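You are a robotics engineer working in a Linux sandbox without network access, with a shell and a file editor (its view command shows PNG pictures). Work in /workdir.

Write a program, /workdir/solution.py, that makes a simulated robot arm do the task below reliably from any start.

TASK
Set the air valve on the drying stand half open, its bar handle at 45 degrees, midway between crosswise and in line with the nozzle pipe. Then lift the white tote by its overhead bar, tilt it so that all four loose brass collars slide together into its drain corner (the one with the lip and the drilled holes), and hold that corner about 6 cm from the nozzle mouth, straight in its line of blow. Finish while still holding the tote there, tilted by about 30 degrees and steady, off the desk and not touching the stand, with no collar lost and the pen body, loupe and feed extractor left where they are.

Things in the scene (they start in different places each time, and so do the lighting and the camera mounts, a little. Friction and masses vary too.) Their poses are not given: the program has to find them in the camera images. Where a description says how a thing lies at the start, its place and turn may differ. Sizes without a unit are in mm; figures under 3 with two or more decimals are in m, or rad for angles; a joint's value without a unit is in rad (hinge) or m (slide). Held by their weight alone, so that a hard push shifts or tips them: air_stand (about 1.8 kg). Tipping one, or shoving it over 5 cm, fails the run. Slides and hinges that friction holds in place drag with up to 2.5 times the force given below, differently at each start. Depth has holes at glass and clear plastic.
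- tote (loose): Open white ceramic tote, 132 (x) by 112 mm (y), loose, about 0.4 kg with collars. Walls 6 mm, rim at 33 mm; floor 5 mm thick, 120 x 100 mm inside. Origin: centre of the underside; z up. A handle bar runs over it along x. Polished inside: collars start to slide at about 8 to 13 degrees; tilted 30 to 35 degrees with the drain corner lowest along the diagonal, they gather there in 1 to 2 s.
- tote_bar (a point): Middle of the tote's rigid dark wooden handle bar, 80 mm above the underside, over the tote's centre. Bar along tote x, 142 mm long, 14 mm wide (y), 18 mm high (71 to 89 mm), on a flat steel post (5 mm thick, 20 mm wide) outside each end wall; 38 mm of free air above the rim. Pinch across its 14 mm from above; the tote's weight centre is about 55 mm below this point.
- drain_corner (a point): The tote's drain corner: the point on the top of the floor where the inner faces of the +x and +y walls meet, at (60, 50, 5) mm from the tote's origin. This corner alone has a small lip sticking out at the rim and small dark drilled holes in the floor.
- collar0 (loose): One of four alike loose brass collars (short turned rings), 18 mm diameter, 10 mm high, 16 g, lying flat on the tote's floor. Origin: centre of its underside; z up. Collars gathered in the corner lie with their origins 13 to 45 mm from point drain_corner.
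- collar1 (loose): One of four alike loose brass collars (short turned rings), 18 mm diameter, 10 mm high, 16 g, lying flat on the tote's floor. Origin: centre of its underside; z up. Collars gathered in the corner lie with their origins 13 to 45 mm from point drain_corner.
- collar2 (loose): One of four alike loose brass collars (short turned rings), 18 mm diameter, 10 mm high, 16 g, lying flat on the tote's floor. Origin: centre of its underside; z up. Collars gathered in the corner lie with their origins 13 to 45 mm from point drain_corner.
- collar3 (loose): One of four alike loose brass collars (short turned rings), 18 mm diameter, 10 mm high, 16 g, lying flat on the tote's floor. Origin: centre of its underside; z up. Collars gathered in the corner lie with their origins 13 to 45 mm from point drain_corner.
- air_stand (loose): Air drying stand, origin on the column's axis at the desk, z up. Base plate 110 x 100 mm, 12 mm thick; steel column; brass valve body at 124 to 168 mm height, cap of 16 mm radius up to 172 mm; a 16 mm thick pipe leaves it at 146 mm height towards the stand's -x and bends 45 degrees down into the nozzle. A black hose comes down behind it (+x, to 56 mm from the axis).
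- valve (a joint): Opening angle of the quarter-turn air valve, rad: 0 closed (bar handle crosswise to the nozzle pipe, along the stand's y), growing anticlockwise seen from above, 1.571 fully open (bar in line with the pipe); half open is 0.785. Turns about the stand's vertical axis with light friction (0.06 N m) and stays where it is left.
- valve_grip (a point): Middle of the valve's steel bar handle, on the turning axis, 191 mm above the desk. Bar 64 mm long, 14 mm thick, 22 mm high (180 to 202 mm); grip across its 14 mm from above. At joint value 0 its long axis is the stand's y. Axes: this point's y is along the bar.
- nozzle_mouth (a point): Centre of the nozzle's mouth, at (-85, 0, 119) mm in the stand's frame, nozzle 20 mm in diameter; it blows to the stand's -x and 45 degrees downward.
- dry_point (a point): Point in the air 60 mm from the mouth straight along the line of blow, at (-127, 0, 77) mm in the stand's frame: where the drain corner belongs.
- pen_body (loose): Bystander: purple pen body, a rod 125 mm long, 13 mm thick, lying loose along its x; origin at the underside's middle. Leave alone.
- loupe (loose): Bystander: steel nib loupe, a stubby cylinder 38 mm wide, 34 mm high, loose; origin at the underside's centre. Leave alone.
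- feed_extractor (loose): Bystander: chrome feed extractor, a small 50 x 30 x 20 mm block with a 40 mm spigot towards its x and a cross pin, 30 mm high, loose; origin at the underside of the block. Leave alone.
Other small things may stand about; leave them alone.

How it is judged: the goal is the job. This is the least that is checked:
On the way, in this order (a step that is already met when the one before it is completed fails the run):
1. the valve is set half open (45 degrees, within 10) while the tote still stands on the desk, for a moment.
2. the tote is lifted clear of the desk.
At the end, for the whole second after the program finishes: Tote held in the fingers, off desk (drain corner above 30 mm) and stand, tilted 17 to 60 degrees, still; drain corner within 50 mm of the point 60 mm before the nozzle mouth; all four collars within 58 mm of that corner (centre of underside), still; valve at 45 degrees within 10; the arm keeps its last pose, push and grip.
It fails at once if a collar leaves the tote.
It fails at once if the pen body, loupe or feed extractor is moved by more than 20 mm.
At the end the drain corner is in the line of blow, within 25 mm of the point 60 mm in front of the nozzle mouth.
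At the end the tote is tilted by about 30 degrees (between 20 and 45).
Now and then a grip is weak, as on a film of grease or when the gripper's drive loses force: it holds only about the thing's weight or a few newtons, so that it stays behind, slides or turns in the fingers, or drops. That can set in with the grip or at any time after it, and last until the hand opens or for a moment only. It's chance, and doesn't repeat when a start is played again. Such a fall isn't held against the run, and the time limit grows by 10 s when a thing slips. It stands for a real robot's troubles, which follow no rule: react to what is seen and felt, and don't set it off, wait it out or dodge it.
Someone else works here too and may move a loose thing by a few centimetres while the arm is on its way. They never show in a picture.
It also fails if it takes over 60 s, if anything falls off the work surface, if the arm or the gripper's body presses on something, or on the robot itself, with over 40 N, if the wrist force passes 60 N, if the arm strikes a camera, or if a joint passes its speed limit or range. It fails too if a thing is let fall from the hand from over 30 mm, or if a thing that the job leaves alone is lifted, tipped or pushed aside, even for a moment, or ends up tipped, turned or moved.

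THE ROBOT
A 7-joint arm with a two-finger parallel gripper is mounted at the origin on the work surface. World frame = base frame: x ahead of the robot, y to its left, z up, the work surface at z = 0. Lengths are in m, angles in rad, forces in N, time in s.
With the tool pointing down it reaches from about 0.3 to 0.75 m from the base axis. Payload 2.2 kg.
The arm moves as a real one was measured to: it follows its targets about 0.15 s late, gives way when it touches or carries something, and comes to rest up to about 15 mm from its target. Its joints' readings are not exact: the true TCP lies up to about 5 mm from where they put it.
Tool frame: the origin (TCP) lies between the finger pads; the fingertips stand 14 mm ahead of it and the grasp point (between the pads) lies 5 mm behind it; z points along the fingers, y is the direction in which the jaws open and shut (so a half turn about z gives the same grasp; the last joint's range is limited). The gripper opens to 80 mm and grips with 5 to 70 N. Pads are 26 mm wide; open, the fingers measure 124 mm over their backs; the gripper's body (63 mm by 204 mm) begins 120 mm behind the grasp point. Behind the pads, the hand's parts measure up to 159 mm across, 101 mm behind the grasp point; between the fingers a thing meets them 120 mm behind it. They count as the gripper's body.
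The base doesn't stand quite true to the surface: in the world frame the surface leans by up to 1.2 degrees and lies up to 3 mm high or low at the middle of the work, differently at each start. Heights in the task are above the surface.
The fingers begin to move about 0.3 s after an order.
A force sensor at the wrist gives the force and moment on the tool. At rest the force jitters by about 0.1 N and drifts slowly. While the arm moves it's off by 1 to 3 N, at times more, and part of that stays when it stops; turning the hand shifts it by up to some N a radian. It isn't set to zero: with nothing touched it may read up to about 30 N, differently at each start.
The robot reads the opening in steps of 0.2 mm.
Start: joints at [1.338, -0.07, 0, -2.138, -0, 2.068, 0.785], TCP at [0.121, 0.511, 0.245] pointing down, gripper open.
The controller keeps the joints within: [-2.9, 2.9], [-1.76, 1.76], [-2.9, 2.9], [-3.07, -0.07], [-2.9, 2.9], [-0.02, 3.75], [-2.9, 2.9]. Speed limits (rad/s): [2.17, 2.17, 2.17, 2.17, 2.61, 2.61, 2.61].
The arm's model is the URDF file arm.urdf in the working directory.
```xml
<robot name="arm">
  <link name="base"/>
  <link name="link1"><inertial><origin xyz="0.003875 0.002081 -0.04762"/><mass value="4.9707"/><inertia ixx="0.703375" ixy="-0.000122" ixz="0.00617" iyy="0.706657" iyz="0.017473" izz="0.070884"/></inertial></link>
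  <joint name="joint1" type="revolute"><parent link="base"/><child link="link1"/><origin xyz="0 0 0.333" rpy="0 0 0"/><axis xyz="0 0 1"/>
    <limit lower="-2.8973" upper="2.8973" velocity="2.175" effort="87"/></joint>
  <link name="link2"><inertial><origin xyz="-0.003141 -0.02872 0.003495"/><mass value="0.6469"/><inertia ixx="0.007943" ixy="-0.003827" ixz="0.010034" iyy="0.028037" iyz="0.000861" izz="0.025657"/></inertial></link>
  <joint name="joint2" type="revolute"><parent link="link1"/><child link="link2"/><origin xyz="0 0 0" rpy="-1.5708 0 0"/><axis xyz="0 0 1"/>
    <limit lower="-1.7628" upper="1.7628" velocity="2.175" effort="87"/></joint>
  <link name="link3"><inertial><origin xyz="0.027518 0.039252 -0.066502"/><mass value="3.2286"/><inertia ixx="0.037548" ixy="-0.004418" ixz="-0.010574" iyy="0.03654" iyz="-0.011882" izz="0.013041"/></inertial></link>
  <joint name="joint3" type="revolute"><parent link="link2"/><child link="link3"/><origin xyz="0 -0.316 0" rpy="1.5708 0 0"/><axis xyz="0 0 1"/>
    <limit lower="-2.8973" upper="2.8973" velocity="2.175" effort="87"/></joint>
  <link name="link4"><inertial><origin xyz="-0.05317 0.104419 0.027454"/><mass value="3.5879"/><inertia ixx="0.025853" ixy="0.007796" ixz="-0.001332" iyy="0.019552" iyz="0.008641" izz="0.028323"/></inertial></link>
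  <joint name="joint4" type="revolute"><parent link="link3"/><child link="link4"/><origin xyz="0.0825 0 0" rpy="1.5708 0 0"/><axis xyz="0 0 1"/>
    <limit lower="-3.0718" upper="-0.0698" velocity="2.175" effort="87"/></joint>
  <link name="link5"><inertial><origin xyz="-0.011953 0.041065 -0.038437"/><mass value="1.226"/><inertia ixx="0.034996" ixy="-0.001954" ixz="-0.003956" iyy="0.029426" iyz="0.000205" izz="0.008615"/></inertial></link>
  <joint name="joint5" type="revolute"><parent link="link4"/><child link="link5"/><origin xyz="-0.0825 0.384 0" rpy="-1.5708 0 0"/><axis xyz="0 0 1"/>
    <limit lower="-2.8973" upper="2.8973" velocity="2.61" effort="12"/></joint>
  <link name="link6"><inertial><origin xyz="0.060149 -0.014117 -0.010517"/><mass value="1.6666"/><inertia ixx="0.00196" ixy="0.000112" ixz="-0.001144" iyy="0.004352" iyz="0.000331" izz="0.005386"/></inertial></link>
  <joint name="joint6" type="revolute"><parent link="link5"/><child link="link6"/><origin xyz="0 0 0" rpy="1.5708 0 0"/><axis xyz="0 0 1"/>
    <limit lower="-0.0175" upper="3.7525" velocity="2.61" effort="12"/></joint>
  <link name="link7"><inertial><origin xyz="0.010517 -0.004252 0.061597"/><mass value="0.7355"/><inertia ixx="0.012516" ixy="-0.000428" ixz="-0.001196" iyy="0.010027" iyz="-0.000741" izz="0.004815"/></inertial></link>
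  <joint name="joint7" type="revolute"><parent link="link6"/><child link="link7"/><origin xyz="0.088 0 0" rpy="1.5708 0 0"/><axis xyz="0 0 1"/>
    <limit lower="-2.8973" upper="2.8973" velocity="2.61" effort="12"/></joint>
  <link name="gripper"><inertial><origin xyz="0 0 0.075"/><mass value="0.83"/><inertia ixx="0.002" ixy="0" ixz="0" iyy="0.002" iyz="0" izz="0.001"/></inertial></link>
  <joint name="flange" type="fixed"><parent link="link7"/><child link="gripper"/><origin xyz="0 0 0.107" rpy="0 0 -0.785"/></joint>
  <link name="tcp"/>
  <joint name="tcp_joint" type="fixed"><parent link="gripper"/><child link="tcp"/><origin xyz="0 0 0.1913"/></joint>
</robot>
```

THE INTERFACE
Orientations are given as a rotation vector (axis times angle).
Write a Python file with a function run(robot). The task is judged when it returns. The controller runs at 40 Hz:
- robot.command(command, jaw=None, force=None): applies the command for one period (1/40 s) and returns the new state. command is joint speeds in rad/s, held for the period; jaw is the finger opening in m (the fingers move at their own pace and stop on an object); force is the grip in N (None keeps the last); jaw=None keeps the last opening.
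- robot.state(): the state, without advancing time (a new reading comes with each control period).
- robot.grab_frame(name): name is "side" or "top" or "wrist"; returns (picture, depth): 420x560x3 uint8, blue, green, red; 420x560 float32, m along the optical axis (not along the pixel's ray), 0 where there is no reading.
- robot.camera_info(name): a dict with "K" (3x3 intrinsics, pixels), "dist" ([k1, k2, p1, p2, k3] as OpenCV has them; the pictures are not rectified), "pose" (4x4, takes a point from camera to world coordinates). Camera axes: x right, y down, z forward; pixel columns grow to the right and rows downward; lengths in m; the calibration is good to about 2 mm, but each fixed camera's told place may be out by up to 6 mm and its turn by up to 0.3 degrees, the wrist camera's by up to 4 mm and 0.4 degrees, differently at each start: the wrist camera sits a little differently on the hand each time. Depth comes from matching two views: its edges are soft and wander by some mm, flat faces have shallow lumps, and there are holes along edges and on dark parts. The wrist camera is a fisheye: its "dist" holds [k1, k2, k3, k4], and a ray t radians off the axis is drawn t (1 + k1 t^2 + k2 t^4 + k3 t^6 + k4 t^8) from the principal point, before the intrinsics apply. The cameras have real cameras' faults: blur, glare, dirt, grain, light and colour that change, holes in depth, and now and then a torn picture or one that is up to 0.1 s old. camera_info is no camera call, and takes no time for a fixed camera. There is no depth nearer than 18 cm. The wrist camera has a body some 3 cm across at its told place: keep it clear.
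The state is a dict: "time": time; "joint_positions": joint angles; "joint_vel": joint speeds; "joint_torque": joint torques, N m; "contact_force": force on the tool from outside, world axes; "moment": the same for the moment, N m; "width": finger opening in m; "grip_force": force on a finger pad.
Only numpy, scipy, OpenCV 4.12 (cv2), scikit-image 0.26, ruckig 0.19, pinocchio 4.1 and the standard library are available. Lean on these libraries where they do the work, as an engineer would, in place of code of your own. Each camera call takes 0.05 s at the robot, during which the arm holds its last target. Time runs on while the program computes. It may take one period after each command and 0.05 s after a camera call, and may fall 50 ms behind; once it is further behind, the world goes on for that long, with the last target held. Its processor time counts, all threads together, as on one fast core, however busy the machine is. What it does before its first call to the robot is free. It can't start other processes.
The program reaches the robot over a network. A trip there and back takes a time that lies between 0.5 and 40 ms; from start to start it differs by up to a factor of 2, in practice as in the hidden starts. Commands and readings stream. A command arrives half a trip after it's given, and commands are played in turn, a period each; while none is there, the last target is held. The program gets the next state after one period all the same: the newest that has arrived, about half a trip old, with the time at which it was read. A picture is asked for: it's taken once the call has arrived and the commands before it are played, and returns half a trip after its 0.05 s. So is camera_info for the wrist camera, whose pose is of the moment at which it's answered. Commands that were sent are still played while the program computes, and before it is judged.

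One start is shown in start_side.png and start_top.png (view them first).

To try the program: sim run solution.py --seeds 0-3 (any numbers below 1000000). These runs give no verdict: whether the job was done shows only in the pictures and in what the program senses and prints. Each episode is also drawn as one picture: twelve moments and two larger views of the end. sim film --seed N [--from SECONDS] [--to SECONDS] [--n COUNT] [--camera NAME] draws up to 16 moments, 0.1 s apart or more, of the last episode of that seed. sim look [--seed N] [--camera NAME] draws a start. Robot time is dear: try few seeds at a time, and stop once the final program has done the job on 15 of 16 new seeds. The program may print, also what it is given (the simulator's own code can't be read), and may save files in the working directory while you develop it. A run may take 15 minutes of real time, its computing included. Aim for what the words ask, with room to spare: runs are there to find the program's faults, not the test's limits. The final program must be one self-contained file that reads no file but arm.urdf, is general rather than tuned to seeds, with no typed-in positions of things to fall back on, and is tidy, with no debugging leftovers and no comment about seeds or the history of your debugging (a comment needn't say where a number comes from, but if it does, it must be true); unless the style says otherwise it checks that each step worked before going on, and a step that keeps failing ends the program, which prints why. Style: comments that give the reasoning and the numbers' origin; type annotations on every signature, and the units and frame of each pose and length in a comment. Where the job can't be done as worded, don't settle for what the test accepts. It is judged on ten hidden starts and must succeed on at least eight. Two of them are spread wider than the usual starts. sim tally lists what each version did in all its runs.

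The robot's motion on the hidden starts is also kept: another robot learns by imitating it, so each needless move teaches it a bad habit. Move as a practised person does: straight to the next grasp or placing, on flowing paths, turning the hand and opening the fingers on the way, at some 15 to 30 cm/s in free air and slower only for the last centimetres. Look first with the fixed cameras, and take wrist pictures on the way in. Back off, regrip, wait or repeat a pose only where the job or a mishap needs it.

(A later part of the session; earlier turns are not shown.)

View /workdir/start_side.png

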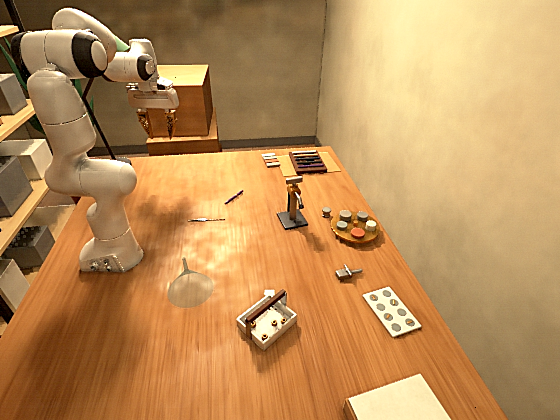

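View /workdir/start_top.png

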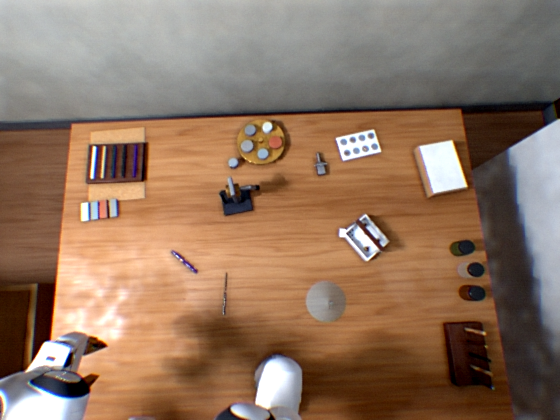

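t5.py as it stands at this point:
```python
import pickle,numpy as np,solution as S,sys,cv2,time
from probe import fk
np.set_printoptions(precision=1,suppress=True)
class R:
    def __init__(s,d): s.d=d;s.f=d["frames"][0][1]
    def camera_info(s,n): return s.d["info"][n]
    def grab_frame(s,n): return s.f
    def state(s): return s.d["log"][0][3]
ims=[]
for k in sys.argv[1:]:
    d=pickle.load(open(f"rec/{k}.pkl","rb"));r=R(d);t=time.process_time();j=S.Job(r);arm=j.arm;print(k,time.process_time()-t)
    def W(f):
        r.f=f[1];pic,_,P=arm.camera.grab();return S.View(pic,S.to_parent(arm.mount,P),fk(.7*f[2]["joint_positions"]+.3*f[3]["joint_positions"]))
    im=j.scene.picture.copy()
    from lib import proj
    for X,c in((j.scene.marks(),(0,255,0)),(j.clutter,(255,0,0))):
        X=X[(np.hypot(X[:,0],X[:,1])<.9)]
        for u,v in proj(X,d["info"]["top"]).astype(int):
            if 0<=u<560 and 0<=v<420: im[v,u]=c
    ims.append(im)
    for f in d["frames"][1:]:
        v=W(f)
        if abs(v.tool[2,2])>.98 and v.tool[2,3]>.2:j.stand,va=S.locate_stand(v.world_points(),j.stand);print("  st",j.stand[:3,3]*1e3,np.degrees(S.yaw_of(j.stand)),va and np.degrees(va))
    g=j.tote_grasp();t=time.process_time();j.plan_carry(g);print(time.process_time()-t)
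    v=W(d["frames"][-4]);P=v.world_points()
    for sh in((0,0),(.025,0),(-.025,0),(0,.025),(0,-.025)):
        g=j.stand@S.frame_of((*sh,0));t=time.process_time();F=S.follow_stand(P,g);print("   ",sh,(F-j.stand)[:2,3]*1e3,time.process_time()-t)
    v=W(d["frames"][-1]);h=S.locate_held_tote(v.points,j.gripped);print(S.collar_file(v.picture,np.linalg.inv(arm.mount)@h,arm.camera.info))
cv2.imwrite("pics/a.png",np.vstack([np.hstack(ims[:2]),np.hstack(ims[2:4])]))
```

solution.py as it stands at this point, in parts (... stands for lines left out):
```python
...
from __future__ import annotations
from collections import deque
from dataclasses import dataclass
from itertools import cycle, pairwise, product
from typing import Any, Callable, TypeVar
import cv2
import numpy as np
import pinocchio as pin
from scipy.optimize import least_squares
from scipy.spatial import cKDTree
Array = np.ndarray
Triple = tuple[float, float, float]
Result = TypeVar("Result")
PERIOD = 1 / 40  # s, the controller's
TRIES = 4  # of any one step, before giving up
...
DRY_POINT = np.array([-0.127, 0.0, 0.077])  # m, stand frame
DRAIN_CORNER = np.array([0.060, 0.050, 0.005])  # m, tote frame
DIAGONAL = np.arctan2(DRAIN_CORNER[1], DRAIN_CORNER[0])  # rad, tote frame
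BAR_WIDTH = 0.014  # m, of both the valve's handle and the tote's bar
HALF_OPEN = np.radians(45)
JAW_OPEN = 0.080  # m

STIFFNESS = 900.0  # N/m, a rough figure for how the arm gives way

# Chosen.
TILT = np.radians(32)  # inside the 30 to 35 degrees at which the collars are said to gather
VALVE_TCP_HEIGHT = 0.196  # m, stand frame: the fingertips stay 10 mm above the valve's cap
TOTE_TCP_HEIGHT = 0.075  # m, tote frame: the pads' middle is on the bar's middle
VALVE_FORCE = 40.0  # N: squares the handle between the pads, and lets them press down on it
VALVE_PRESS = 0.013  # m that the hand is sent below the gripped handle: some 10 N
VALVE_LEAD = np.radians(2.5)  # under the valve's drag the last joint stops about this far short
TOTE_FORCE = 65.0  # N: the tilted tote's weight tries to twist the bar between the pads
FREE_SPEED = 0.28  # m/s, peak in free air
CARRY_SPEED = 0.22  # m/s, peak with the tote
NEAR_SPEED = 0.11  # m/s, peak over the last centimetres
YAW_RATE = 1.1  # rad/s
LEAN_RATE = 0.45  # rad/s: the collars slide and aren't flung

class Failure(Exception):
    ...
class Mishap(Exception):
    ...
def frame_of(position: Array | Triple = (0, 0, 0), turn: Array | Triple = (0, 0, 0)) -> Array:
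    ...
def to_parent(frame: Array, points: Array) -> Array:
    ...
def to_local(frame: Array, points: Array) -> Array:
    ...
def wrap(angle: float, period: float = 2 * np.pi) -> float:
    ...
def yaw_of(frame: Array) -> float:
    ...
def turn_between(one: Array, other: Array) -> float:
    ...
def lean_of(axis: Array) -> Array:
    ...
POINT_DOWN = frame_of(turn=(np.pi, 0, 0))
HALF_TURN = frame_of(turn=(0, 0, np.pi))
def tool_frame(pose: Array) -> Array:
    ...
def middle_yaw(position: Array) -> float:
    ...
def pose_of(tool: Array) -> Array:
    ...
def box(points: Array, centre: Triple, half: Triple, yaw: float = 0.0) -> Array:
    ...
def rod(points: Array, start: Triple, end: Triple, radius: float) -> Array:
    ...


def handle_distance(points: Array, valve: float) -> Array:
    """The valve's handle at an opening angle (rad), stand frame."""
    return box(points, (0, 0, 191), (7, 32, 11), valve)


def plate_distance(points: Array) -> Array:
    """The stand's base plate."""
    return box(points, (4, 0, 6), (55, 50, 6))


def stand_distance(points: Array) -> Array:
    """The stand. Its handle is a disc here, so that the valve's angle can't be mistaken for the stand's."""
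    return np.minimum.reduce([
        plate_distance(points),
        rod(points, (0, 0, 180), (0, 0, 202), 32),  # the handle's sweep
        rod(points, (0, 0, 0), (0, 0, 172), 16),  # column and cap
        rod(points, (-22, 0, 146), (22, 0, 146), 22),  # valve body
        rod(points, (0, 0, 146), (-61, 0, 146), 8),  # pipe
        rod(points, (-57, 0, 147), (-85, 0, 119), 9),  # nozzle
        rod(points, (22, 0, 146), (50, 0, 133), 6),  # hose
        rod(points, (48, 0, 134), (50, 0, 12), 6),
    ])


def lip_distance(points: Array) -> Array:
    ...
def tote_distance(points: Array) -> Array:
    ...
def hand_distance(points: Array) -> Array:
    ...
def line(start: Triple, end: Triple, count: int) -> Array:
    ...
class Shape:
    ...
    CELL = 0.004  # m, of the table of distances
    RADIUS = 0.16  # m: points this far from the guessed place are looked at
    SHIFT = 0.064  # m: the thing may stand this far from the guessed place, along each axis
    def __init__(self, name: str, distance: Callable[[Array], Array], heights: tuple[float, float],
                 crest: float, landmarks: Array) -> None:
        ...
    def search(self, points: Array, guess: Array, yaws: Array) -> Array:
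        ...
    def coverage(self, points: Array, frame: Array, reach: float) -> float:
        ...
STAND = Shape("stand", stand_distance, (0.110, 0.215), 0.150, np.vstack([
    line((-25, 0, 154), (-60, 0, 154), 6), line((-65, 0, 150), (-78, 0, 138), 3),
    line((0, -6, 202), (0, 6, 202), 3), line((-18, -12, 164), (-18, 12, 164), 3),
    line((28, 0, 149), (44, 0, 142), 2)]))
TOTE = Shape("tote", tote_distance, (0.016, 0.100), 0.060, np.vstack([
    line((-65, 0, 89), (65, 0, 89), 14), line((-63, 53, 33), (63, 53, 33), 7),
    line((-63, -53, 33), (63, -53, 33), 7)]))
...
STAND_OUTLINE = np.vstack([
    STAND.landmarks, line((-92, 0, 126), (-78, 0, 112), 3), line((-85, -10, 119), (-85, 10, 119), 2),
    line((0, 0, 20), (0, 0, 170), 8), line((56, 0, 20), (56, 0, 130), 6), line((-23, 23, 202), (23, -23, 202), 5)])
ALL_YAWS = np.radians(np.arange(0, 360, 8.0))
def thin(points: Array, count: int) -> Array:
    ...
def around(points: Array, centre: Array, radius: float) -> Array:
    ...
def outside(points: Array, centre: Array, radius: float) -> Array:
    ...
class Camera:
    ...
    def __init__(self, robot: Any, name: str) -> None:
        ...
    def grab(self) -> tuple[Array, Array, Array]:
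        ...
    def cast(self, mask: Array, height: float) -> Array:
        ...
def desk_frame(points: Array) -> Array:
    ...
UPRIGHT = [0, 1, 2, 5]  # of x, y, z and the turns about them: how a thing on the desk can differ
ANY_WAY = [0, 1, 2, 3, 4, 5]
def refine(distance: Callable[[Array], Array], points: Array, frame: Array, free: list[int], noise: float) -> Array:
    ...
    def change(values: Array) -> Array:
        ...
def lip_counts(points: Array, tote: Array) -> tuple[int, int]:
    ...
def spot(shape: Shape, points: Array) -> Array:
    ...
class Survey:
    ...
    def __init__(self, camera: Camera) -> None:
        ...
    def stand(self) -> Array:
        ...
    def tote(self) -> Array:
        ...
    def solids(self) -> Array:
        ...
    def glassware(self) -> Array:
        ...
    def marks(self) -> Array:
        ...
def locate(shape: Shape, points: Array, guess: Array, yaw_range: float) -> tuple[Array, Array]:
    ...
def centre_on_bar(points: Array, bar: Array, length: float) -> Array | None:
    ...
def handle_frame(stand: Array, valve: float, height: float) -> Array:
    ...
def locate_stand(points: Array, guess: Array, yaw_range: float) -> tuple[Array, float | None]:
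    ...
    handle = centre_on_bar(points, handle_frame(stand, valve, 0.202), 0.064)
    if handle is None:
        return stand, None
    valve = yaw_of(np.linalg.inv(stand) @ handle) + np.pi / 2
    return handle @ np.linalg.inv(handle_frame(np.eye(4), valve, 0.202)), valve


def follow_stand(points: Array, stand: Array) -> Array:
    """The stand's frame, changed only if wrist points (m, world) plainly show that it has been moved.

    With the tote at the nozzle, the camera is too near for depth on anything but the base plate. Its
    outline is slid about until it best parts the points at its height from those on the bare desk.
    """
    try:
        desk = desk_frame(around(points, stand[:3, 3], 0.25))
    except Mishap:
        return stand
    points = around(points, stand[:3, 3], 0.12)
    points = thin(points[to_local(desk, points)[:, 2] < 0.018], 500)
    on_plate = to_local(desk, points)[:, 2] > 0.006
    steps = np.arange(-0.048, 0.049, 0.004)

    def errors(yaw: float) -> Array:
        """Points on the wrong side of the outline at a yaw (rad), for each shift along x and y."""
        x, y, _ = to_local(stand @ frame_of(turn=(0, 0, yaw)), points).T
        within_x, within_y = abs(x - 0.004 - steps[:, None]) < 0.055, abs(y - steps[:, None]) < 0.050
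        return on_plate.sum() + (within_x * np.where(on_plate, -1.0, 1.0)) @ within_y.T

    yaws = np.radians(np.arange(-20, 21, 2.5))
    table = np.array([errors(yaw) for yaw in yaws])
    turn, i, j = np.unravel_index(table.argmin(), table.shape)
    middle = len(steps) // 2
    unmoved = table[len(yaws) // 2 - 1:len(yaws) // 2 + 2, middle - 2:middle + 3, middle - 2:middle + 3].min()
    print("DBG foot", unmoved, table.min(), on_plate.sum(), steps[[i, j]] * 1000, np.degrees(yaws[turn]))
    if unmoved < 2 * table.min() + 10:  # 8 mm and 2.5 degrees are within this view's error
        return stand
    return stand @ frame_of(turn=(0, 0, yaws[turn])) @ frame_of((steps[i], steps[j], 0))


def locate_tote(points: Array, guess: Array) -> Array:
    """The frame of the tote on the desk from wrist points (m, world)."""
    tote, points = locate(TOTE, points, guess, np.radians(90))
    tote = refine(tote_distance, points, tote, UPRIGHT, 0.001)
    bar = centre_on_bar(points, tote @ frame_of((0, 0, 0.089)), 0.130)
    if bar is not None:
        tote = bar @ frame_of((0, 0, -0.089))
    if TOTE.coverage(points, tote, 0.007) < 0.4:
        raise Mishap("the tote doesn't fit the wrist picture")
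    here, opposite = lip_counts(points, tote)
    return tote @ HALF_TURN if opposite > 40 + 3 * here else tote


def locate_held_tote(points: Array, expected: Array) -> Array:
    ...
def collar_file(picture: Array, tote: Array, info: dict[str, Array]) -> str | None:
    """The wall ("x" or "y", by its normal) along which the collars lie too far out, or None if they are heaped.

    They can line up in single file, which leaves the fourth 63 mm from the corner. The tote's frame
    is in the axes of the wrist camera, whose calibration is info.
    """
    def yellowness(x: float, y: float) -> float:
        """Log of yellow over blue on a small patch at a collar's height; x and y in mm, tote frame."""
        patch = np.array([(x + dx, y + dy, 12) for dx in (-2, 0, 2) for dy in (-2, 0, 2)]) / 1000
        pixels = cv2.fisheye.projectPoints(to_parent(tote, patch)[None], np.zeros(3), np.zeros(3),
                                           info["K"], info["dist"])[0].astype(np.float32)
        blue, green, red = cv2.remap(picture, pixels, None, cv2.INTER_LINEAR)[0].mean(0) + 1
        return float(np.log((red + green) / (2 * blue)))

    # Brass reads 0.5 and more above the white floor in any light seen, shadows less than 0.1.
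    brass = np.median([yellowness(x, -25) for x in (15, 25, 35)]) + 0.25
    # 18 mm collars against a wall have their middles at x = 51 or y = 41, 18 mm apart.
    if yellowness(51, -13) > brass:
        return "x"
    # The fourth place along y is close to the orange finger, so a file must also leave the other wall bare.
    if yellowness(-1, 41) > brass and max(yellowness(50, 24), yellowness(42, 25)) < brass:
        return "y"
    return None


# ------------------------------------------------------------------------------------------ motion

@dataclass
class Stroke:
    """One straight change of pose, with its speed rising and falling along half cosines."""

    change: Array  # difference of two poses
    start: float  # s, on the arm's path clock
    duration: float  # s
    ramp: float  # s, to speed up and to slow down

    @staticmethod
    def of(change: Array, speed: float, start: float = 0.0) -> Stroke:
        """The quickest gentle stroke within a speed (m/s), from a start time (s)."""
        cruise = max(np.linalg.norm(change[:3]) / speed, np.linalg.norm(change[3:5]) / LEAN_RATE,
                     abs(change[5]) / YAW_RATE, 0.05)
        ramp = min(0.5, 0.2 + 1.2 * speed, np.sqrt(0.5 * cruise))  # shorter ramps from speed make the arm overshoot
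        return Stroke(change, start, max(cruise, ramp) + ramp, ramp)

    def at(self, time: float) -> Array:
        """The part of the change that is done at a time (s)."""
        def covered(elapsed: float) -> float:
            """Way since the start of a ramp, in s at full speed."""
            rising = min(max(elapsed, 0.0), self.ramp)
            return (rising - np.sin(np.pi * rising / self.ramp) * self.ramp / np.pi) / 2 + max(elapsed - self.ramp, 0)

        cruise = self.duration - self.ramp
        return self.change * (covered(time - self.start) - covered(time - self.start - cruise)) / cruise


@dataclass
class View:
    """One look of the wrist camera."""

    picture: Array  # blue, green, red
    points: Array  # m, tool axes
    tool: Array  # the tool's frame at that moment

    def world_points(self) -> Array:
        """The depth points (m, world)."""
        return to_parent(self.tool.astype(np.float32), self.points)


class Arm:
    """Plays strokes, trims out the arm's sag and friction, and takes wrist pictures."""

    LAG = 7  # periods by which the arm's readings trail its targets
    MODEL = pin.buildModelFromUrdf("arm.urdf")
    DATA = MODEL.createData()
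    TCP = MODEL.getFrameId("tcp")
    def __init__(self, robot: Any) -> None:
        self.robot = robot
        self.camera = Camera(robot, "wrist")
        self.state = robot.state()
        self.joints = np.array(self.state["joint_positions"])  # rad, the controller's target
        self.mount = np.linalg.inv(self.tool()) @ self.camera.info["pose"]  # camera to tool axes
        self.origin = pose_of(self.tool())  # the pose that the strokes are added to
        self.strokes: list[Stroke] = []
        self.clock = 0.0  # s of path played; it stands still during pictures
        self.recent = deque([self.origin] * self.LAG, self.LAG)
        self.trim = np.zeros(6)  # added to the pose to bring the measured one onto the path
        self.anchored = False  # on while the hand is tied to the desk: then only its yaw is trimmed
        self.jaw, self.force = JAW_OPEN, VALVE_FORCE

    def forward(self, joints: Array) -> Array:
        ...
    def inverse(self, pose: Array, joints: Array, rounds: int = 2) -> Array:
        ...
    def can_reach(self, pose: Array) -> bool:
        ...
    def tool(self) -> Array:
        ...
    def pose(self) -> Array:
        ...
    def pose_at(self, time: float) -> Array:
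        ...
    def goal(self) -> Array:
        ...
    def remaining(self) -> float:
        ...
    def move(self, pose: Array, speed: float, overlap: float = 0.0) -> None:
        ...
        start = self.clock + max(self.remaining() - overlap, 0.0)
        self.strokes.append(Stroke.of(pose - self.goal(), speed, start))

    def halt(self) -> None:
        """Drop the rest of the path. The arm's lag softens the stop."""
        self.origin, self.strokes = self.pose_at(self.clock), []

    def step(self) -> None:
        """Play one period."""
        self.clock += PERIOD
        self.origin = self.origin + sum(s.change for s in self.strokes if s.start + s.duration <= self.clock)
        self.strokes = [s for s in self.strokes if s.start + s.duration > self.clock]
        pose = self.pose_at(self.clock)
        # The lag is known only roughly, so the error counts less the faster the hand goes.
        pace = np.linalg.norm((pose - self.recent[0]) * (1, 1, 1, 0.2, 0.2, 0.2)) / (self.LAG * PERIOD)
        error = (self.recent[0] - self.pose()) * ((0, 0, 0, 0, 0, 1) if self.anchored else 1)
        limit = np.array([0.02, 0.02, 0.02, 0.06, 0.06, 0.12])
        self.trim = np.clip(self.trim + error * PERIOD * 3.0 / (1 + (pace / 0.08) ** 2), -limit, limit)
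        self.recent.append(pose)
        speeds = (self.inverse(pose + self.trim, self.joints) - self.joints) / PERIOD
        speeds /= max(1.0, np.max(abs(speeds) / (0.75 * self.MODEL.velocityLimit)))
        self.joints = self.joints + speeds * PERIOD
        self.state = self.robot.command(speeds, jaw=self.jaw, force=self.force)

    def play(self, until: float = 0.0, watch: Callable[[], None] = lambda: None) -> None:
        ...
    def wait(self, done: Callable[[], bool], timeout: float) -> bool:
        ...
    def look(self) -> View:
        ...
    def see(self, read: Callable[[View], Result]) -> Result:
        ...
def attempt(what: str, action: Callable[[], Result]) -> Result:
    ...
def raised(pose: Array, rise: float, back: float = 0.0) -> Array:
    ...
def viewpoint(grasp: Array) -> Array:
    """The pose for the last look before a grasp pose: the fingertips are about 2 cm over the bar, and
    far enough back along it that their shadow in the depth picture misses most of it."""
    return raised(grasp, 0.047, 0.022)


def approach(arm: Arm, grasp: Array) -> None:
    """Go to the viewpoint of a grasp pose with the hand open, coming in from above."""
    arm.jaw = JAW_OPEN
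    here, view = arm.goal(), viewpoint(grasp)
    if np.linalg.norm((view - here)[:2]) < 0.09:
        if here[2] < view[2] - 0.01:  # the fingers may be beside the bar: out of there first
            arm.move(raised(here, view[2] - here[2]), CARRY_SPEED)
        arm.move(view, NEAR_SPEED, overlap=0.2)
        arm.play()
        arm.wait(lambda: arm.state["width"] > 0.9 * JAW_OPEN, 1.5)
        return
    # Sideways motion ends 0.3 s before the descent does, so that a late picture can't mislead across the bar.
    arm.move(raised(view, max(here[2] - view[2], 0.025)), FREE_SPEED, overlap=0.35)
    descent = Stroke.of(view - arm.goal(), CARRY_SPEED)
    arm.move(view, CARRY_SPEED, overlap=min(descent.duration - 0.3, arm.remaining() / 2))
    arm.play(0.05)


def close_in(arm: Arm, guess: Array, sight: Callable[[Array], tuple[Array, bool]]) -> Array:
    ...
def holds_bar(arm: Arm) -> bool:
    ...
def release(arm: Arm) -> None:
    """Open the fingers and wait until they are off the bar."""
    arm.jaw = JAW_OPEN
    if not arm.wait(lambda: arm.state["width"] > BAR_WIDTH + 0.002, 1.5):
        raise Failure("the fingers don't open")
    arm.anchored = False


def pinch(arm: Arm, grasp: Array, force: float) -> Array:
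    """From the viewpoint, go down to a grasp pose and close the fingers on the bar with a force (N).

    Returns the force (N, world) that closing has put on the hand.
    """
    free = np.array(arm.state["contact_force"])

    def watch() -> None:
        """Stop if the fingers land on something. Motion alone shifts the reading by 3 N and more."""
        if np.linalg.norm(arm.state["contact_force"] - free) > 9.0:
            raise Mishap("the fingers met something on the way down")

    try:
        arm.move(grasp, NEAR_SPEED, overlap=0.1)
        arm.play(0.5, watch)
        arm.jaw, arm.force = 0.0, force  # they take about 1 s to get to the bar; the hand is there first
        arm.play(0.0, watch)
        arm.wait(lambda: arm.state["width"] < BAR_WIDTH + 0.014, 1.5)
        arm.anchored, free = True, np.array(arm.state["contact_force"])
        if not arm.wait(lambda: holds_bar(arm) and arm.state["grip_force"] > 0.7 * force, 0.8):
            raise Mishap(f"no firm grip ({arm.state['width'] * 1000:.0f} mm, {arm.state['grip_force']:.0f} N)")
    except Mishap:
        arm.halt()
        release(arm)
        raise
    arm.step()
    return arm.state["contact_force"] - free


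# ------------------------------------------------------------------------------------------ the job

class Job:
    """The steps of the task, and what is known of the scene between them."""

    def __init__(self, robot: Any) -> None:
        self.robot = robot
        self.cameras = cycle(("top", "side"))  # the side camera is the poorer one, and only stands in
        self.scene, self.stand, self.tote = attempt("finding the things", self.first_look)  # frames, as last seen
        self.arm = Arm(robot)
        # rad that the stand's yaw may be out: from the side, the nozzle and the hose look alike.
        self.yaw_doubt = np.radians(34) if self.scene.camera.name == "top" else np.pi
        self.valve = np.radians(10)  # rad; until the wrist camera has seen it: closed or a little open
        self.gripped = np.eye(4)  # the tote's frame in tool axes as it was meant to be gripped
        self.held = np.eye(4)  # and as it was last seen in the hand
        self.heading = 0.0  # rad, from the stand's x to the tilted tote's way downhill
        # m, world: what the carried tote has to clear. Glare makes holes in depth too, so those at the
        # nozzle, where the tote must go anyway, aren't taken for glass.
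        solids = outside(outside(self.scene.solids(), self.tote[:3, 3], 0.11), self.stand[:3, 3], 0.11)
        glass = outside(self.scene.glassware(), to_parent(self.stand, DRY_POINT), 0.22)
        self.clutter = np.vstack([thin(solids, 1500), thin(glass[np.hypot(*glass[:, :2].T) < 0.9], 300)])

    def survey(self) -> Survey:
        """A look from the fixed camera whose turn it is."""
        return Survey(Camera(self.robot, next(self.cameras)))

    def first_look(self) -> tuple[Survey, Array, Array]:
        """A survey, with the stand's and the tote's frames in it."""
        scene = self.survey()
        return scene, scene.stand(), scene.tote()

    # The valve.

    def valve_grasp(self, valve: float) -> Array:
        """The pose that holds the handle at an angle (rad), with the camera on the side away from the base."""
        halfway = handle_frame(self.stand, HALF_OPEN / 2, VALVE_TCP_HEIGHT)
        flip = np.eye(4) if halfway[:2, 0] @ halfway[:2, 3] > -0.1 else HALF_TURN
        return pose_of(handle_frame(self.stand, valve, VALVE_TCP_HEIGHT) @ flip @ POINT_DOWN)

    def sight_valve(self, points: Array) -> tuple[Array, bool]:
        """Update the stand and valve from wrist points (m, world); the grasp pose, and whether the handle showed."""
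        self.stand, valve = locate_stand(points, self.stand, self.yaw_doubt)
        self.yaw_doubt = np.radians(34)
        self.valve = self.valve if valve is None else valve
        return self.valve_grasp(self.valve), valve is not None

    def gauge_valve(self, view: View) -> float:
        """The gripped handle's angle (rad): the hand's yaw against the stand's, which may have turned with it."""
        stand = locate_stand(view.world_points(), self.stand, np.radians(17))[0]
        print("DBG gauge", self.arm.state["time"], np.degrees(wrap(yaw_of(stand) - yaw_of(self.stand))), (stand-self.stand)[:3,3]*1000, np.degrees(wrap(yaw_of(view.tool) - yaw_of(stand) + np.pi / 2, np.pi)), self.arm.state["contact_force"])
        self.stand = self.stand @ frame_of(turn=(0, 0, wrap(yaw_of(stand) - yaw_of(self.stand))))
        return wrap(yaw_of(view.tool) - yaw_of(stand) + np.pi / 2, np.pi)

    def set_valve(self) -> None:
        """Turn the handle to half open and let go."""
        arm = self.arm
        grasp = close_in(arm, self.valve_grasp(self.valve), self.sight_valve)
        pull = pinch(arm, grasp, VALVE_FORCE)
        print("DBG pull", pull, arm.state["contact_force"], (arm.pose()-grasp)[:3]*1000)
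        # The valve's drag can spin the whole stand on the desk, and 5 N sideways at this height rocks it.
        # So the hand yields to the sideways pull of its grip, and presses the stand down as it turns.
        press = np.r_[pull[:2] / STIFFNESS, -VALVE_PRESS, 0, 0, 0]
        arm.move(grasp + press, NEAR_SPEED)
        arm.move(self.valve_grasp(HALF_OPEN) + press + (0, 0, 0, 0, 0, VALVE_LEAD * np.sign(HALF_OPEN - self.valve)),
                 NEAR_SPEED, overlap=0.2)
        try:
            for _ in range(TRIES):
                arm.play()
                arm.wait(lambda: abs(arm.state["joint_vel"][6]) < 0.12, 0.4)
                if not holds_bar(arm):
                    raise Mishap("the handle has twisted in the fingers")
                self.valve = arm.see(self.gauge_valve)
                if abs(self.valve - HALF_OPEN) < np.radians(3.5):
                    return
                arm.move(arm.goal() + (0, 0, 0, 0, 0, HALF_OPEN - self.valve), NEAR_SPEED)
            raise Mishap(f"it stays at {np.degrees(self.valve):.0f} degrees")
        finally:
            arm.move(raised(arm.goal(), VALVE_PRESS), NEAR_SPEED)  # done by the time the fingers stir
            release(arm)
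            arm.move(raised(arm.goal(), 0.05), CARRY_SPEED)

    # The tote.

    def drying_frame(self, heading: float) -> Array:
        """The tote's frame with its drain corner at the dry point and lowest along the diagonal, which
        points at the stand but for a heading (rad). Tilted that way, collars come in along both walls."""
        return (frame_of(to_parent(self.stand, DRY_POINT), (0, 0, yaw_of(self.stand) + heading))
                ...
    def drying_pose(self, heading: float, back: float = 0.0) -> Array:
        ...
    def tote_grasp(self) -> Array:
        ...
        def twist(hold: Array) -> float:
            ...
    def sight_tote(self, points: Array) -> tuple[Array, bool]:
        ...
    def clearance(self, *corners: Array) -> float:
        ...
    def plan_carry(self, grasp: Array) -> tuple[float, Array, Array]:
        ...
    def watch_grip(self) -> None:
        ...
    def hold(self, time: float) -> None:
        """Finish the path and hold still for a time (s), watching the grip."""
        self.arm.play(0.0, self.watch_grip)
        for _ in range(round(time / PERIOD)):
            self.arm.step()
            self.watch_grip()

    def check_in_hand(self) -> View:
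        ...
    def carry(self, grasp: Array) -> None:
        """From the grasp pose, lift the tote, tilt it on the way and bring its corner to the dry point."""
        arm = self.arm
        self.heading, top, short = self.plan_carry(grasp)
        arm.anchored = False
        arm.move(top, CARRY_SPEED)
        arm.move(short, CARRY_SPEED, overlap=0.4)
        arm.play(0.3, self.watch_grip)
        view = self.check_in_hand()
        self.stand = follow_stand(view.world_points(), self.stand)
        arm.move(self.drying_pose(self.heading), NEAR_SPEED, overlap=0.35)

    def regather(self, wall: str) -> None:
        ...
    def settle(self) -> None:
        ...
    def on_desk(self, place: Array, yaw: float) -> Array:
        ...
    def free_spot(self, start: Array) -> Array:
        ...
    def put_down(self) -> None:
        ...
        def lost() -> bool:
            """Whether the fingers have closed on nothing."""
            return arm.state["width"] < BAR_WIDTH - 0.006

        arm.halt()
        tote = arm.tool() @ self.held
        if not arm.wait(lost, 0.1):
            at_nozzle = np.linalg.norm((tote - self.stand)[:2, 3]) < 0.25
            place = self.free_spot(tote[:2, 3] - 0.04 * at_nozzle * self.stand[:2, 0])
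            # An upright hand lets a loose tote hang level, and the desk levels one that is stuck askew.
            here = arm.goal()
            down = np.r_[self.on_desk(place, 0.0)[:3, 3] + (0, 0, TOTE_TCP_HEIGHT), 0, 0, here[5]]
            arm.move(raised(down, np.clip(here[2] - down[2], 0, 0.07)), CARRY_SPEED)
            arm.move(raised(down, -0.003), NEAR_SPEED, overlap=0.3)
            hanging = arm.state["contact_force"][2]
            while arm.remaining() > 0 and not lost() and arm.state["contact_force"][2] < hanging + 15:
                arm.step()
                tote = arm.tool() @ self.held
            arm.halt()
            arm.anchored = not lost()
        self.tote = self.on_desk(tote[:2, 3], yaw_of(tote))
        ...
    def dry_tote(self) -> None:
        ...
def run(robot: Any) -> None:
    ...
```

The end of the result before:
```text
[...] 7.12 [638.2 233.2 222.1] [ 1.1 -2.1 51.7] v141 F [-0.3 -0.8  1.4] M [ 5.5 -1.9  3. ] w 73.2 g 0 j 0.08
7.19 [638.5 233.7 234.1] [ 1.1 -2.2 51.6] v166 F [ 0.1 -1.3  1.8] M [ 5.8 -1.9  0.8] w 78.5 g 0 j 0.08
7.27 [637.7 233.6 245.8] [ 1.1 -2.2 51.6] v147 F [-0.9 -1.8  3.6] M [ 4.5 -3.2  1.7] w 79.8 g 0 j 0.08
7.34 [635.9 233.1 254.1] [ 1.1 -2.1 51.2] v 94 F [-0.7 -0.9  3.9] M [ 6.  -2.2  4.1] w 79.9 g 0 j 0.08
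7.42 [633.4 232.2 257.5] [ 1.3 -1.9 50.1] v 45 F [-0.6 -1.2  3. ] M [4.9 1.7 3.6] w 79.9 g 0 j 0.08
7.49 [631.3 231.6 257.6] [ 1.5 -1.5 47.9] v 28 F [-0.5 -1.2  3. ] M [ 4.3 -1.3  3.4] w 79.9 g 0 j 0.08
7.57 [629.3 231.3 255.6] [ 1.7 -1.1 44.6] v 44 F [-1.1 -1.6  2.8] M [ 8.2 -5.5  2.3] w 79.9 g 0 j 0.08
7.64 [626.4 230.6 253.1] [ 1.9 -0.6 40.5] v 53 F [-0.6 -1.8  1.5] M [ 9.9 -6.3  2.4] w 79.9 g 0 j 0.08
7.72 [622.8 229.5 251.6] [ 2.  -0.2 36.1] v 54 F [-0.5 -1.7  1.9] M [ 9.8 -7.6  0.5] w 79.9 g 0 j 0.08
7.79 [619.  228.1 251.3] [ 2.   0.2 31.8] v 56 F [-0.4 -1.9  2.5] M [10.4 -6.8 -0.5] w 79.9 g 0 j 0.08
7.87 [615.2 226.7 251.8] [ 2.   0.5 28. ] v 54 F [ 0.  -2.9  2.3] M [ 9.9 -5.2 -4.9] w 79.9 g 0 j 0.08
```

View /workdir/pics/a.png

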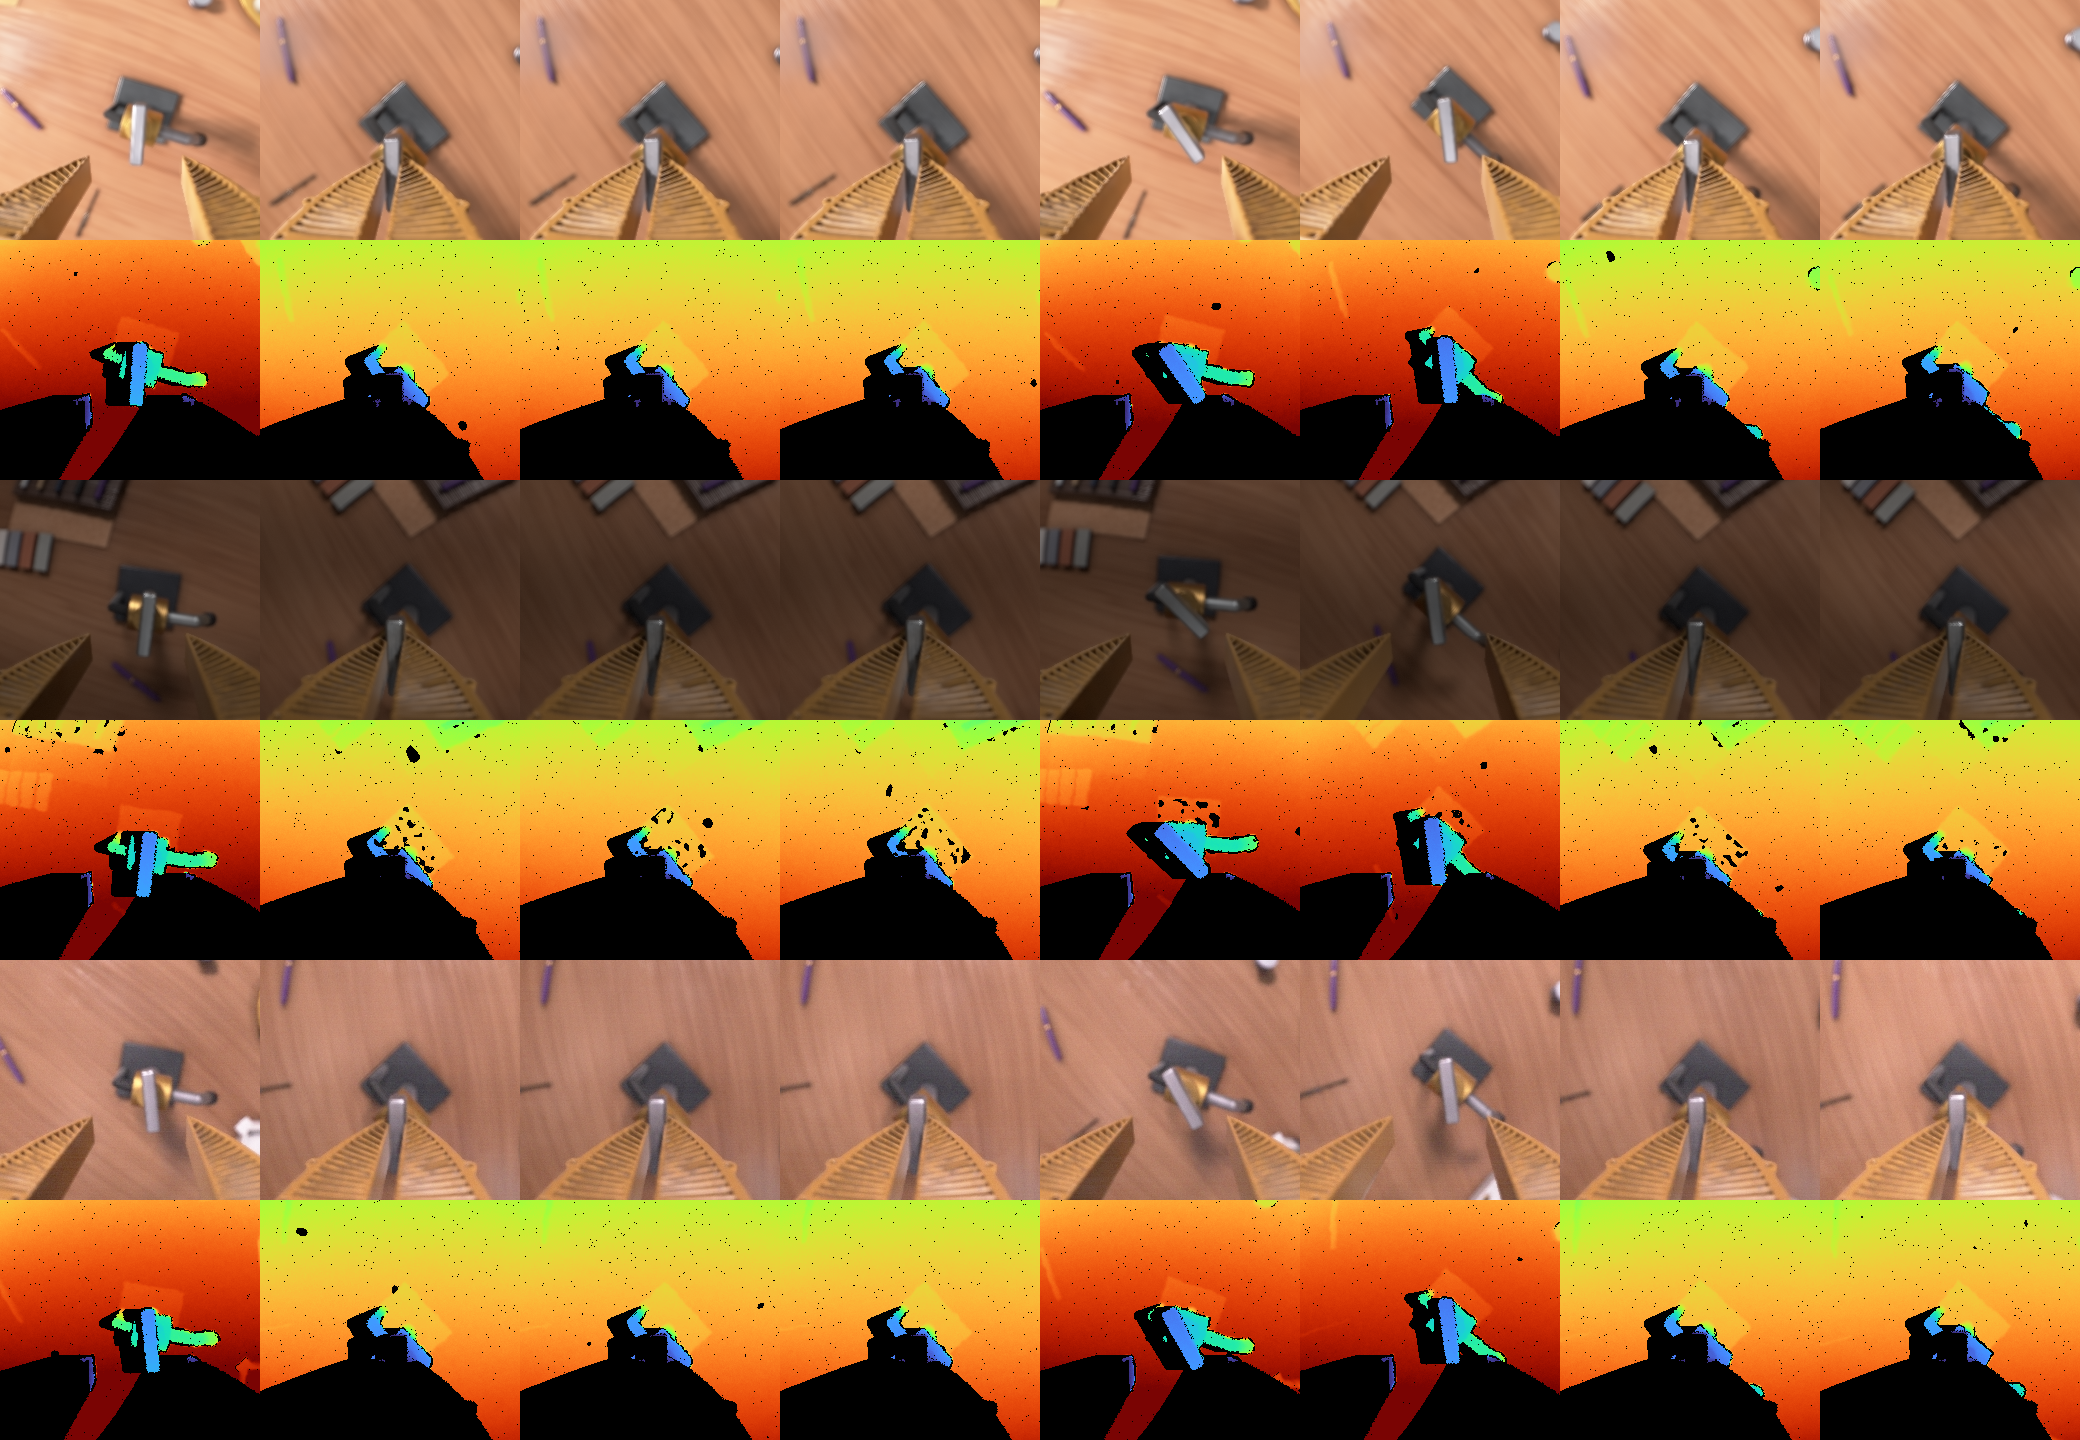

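```bash
cd /workdir; python - <<'E'
exec(open("ed.py").read())
between("def follow_stand(","def locate_tote(",'''class PlateFit:
    """Finds the stand by its base plate alone, all that shows in depth once the hand is on the handle or
    at the nozzle. The plate's outline is slid about until it best parts the points at its height from
    those on the bare desk."""

    def __init__(self, points: Array, stand: Array) -> None:
        """From wrist points (m, world) round the stand's last known frame."""
        desk = desk_frame(around(points, stand[:3, 3], 0.25))
        points = around(points, stand[:3, 3], 0.12)
        self.points = points[to_local(desk, points)[:, 2] < 0.018]
        self.on_plate = to_local(desk, self.points)[:, 2] > 0.006  # half its thickness
        if self.on_plate.sum() < 200:
            raise Mishap("the stand's base plate isn't in view")

    def best(self, stand: Array, shift: float, turn: float, band: float = 1.0) -> tuple[Array, float]:
        """The best frame within a shift (m) and a turn (rad) of the given one, and the share of the points
        that it leaves on the wrong side. Only points within band (m) of the given outline count."""
        near = np.flatnonzero(abs(plate_distance(to_local(stand, self.points) * (1, 1, 0) + (0, 0, 0.012))) < band)
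        near = thin(near, 800)
        points, on_plate = self.points[near], self.on_plate[near]
        steps, yaws = np.linspace(-shift, shift, 21), np.linspace(-turn, turn, 17)
        wrong = []
        for yaw in yaws:
            x, y, _ = to_local(stand @ frame_of(turn=(0, 0, yaw)), points).T
            within_x, within_y = abs(x - 0.004 - steps[:, None]) < 0.055, abs(y - steps[:, None]) < 0.050
            wrong.append(on_plate.sum() + (within_x * np.where(on_plate, -1.0, 1.0)) @ within_y.T)
        wrong = np.array(wrong)
        k, i, j = np.nonzero(wrong <= wrong.min() + 2)  # near ties are averaged
        frame = stand @ frame_of(turn=(0, 0, yaws[k].mean())) @ frame_of((steps[i].mean(), steps[j].mean(), 0))
        return frame, float(wrong.min() / max(on_plate.sum(), 1))


def stand_turn(points: Array, stand: Array) -> float:
    """How far (rad) the stand has turned from its last known frame, from wrist points (m, world)."""
    plate = PlateFit(points, stand)
    rough = plate.best(stand, 0.020, np.radians(24))[0]
    fine, wrong = plate.best(rough, 0.006, np.radians(5))
    if wrong > 0.2:
        raise Mishap("the stand's base plate doesn't fit the wrist picture")
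    return wrap(yaw_of(fine) - yaw_of(stand))


def follow_stand(points: Array, stand: Array) -> Array:
    """The stand's frame, changed only if wrist points (m, world) plainly show that it has been moved."""
    try:
        plate = PlateFit(points, stand)
    except Mishap:
        return stand
    unmoved = plate.best(stand, 0.008, np.radians(3))[1]  # about the error of a picture taken on the move
    moved, wrong = plate.best(stand, 0.050, np.radians(20))
    print("DBG foot", round(unmoved,3), round(wrong,3), (moved-stand)[:2,3]*1000)
    return moved if unmoved > 2 * wrong + 0.08 else stand


''')
rep('''    def best(self, stand: Array, shift: float, turn: float, band: float = 1.0) -> tuple[Array, float]:
        """The best frame within a shift (m) and a turn (rad) of the given one, and the share of the points
        that it leaves on the wrong side. Only points within band (m) of the given outline count."""
        near = np.flatnonzero(abs(plate_distance(to_local(stand, self.points) * (1, 1, 0) + (0, 0, 0.012))) < band)
        near = thin(near, 800)
''','''    def best(self, stand: Array, shift: float, turn: float) -> tuple[Array, float]:
        """The best frame within a shift (m) and a turn (rad) of the given one, and the points that it
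        leaves on the wrong side, as a share of those on the plate."""
        x, y, _ = to_local(stand, self.points).T
        edge = np.maximum(abs(x - PLATE_OFFSET) - 0.055, abs(y) - 0.050)
        near = thin(np.flatnonzero(abs(edge) < shift + 0.06 * turn), 800)  # points that the outline can cross
''')
rep("abs(x - 0.004 - steps[:, None])","abs(x - PLATE_OFFSET - steps[:, None])")
between("def plate_distance(","def stand_distance(","")
rep("        plate_distance(points),\n","        box(points, (PLATE_OFFSET * 1000, 0, 6), (55, 50, 6)),  # base plate\n")
rep("STIFFNESS = 900.0  # N/m, a rough figure for how the arm gives way\n","# Measured with the wrist camera.\nPLATE_OFFSET = 0.004  # m, of the base plate's middle along the stand's x\n")
between("    def gauge_valve(","    # The tote.",'''    def gauge_valve(self, view: View) -> float:
        """The gripped handle's angle (rad): the hand's yaw against the stand's, which may have turned with it."""
        turn = stand_turn(view.world_points(), self.stand)
        self.stand = self.stand @ frame_of(turn=(0, 0, turn))
        print("DBG gauge", self.arm.state["time"], np.degrees(turn), np.degrees(wrap(yaw_of(view.tool) - yaw_of(self.stand) + np.pi / 2, np.pi)), self.arm.state["contact_force"]-self.arm.anchor)
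        return wrap(yaw_of(view.tool) - yaw_of(self.stand) + np.pi / 2, np.pi)

    def set_valve(self) -> None:
        """Turn the handle to half open and let go."""
        arm = self.arm
        grasp = close_in(arm, self.valve_grasp(self.valve), self.sight_valve)
        pinch(arm, grasp, VALVE_FORCE)
        # The valve's drag can spin the whole stand on the desk, so the hand presses it down as it turns.
        arm.move(raised(grasp, -VALVE_PRESS), NEAR_SPEED)
        arm.move(raised(self.valve_grasp(HALF_OPEN), -VALVE_PRESS), NEAR_SPEED, overlap=0.4)
        try:
            for _ in range(TRIES):
                arm.play()
                arm.wait(lambda: False, 0.1)
                arm.wait(lambda: abs(arm.state["joint_vel"][6]) < 0.15, 0.4)
                if not holds_bar(arm):
                    raise Mishap("the handle has twisted in the fingers")
                self.valve = arm.see(self.gauge_valve)
                if abs(self.valve - HALF_OPEN) < np.radians(4):
                    return
                arm.move(arm.goal() + (0, 0, 0, 0, 0, HALF_OPEN - self.valve), NEAR_SPEED)
            raise Mishap(f"it stays at {np.degrees(self.valve):.0f} degrees")
        finally:
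            # Started 0.2 s after the order to open, the rise has only undone the press when the pads let go.
            arm.move(raised(arm.goal(), VALVE_PRESS + 0.055), CARRY_SPEED, overlap=-0.2)
            release(arm)

''')
between("VALVE_LEAD =","TOTE_FORCE =","")
rep("        self.anchored = False  # on while the hand is tied to the desk: then only its yaw is trimmed","        self.anchor: Array | None = None  # while the hand grips a thing on the desk: the force (N, world) read before")
between("        # The lag is known","        self.recent.append(pose)",'''        self.trim = np.clip(self.trim + self.trim_rate(pose) * PERIOD, -self.TRIM_LIMIT, self.TRIM_LIMIT)
''')
rep('''    def step(self)''','''    def trim_rate(self, pose: Array) -> Array:
        """How fast (m/s, rad/s) to change the trim while the path is at a pose."""
        # The lag is known only roughly, so the error counts less the faster the hand goes.
        pace = np.linalg.norm((pose - self.recent[0]) * (1, 1, 1, 0.1, 0.1, 0.1)) / (self.LAG * PERIOD)
        rate = (self.recent[0] - self.pose()) * 3.0 / (1 + (pace / 0.04) ** 2)
        if self.anchor is not None:
            # 5 N sideways at the handle rocks the stand, so give way to more than the sensor's drift.
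            pull = (self.state["contact_force"] - self.anchor)[:2]
            rate[:5] = 0
            rate[:2] = 0.007 * pull * max(0.0, 1 - 1.5 / max(np.linalg.norm(pull), 1e-9))
        return rate

    def step(self)''')
rep("    MODEL = pin","    TRIM_LIMIT = np.array([0.02, 0.02, 0.02, 0.06, 0.06, 0.12])  # m and rad, in a pose's order\n    MODEL = pin")
rep("    arm.anchored = False\n\n\ndef pinch","    arm.anchor = None\n\n\ndef pinch")
rep('''force: float) -> Array:
    """From the viewpoint, go down to a grasp pose and close the fingers on the bar with a force (N).

    Returns the force (N, world) that closing has put on the hand.
    """''','''force: float) -> None:
    """From the viewpoint, go down to a grasp pose and close the fingers on the bar with a force (N)."""''')
rep('arm.anchored, free = True, np.array(arm.state["contact_force"])','arm.anchor = np.array(arm.state["contact_force"])\n        print("DBG at", arm.state["time"], (arm.pose()-grasp)[:3]*1000)')
rep('''    arm.step()
    return arm.state["contact_force"] - free
''','')
rep("        arm.anchored = False\n        arm.move(top","        arm.anchor = None\n        arm.move(top")
rep("            arm.anchored = not lost()\n","")
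rep("return raised(grasp, 0.047, 0.022)","return raised(grasp, 0.046, 0.022)")
rep("    arm.play(0.05)","    arm.play(0.17)  # the picture is taken before the hand has stopped, so that it need not")
rep("arm.move(grasp, NEAR_SPEED, overlap=0.1)","arm.move(grasp, NEAR_SPEED, overlap=0.2)")
rep('''        self.stand, valve = locate_stand(points, self.stand, self.yaw_doubt)
''','''        stand, valve = locate_stand(points, self.stand, self.yaw_doubt)
        self.tote[2, 3] += stand[2, 3] - self.stand[2, 3]  # the fixed camera's error in height is much the same there
        self.stand = stand
''')
save()
E
cat > t8.py <<'E'
exec(open("t5.py").read().split("ims=[]")[0])
for k in sys.argv[1:]:
    d=pickle.load(open(f"rec/{k}.pkl","rb"));r=R(d);j=S.Job(r);arm=j.arm;print(k)
    for f in d["frames"][1:]:
        r.f=f[1];pic,_,P=arm.camera.grab();v=S.View(pic,S.to_parent(arm.mount,P),fk(.7*f[2]["joint_positions"]+.3*f[3]["joint_positions"]));P=v.world_points()
        if f[2]["width"]>.05:
            j.stand,va=S.locate_stand(P,j.stand,.6);print(" | full %.1f v %s"%(np.degrees(S.yaw_of(j.stand)),va and round(np.degrees(va),1)),end="")
        else:
            t=time.process_time();y=S.stand_turn(P,j.stand)+S.yaw_of(j.stand);t=time.process_time()-t;print(" (%.1f v%.1f)"%(np.degrees(y),np.degrees(S.yaw_of(v.tool)-y)+90),end="")
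    print(t)
E
OMP_NUM_THREADS=1 python t8.py e265f 39e71 7ca07 27a28 6f846 99eae
```

```text
e265f
 | full 96.5 v 12.5 (97.1 v48.5) (98.3 v47.6) (97.3 v48.5) | full 96.8 v 49.5 | full 95.9 v 49.8 (97.6 v40.8) (97.3 v40.7) (97.9 v39.9) | full 96.3 v 41.8 (98.8 v45.3) (97.5 v47.0) (98.0 v46.8) | full 97.0 v 48.7 (98.1 v41.2) (97.5 v41.3) (98.0 v40.6)0.021223056000000184
39e71
 | full 105.0 v 8.2 (105.1 v49.2) (104.3 v50.3) (105.3 v49.3) | full 105.4 v 49.0 | full 105.0 v 48.8 (105.0 v42.6) (105.2 v42.0) (104.2 v42.8) | full 105.7 v 40.8 (105.2 v48.2) (105.1 v48.9) (105.0 v49.2) | full 105.9 v 48.5 (105.5 v42.4) (105.5 v41.9) (104.8 v42.5)0.023216560999999913
7ca07
 | full 100.3 v 2.8 (99.5 v50.1) (100.3 v49.6) (100.4 v49.4) | full 101.8 v 47.2 | full 99.9 v 49.0 (100.6 v41.9) (100.4 v41.7) (101.0 v40.9) | full 101.0 v 40.9 (101.3 v47.7) (101.6 v47.8) (101.2 v48.4) | full 100.8 v 48.8 (100.9 v41.9) (100.3 v42.0) (100.9 v41.3)0.02558149700000012
27a28
 | full 97.1 v 18.5 | full 96.6 v 17.3 (96.8 v49.0) (96.6 v49.5) (96.7 v49.5) | full 98.4 v 48.5 | full 96.1 v 49.6 (97.8 v41.0) (99.0 v39.4) (98.6 v39.7) | full 96.7 v 40.8 (97.6 v47.6) (97.3 v48.4) (98.1 v47.7) | full 97.7 v 49.2 (98.3 v41.2) (99.2 v39.9) (98.7 v40.2)0.026695739000000884
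6f846
 | full 121.0 v 17.3 (123.0 v46.9) (122.7 v47.4) (122.9 v47.2) | full 122.1 v 46.9 | full 122.4 v 46.9 (122.8 v42.5) (122.2 v42.6) (122.6 v42.0) | full 123.0 v 41.3 (123.2 v47.1) (122.8 v47.9) (123.0 v47.9) | full 122.3 v 49.2 (122.3 v41.9) (122.4 v41.5) (122.1 v41.5)0.027771804000000344
99eae
 | full 93.9 v 19.0 (93.7 v49.8) (92.7 v51.1) (92.9 v51.0) | full 95.4 v 49.0 | full 93.1 v 49.1 (94.1 v41.6) (95.5 v39.8) (95.5 v39.6) | full 93.5 v 42.2 (92.6 v48.6) (93.3 v48.5) (94.4 v47.6) | full 93.8 v 48.7 (94.5 v41.2) (94.4 v40.9) (94.8 v40.3)0.014946327000000537
```

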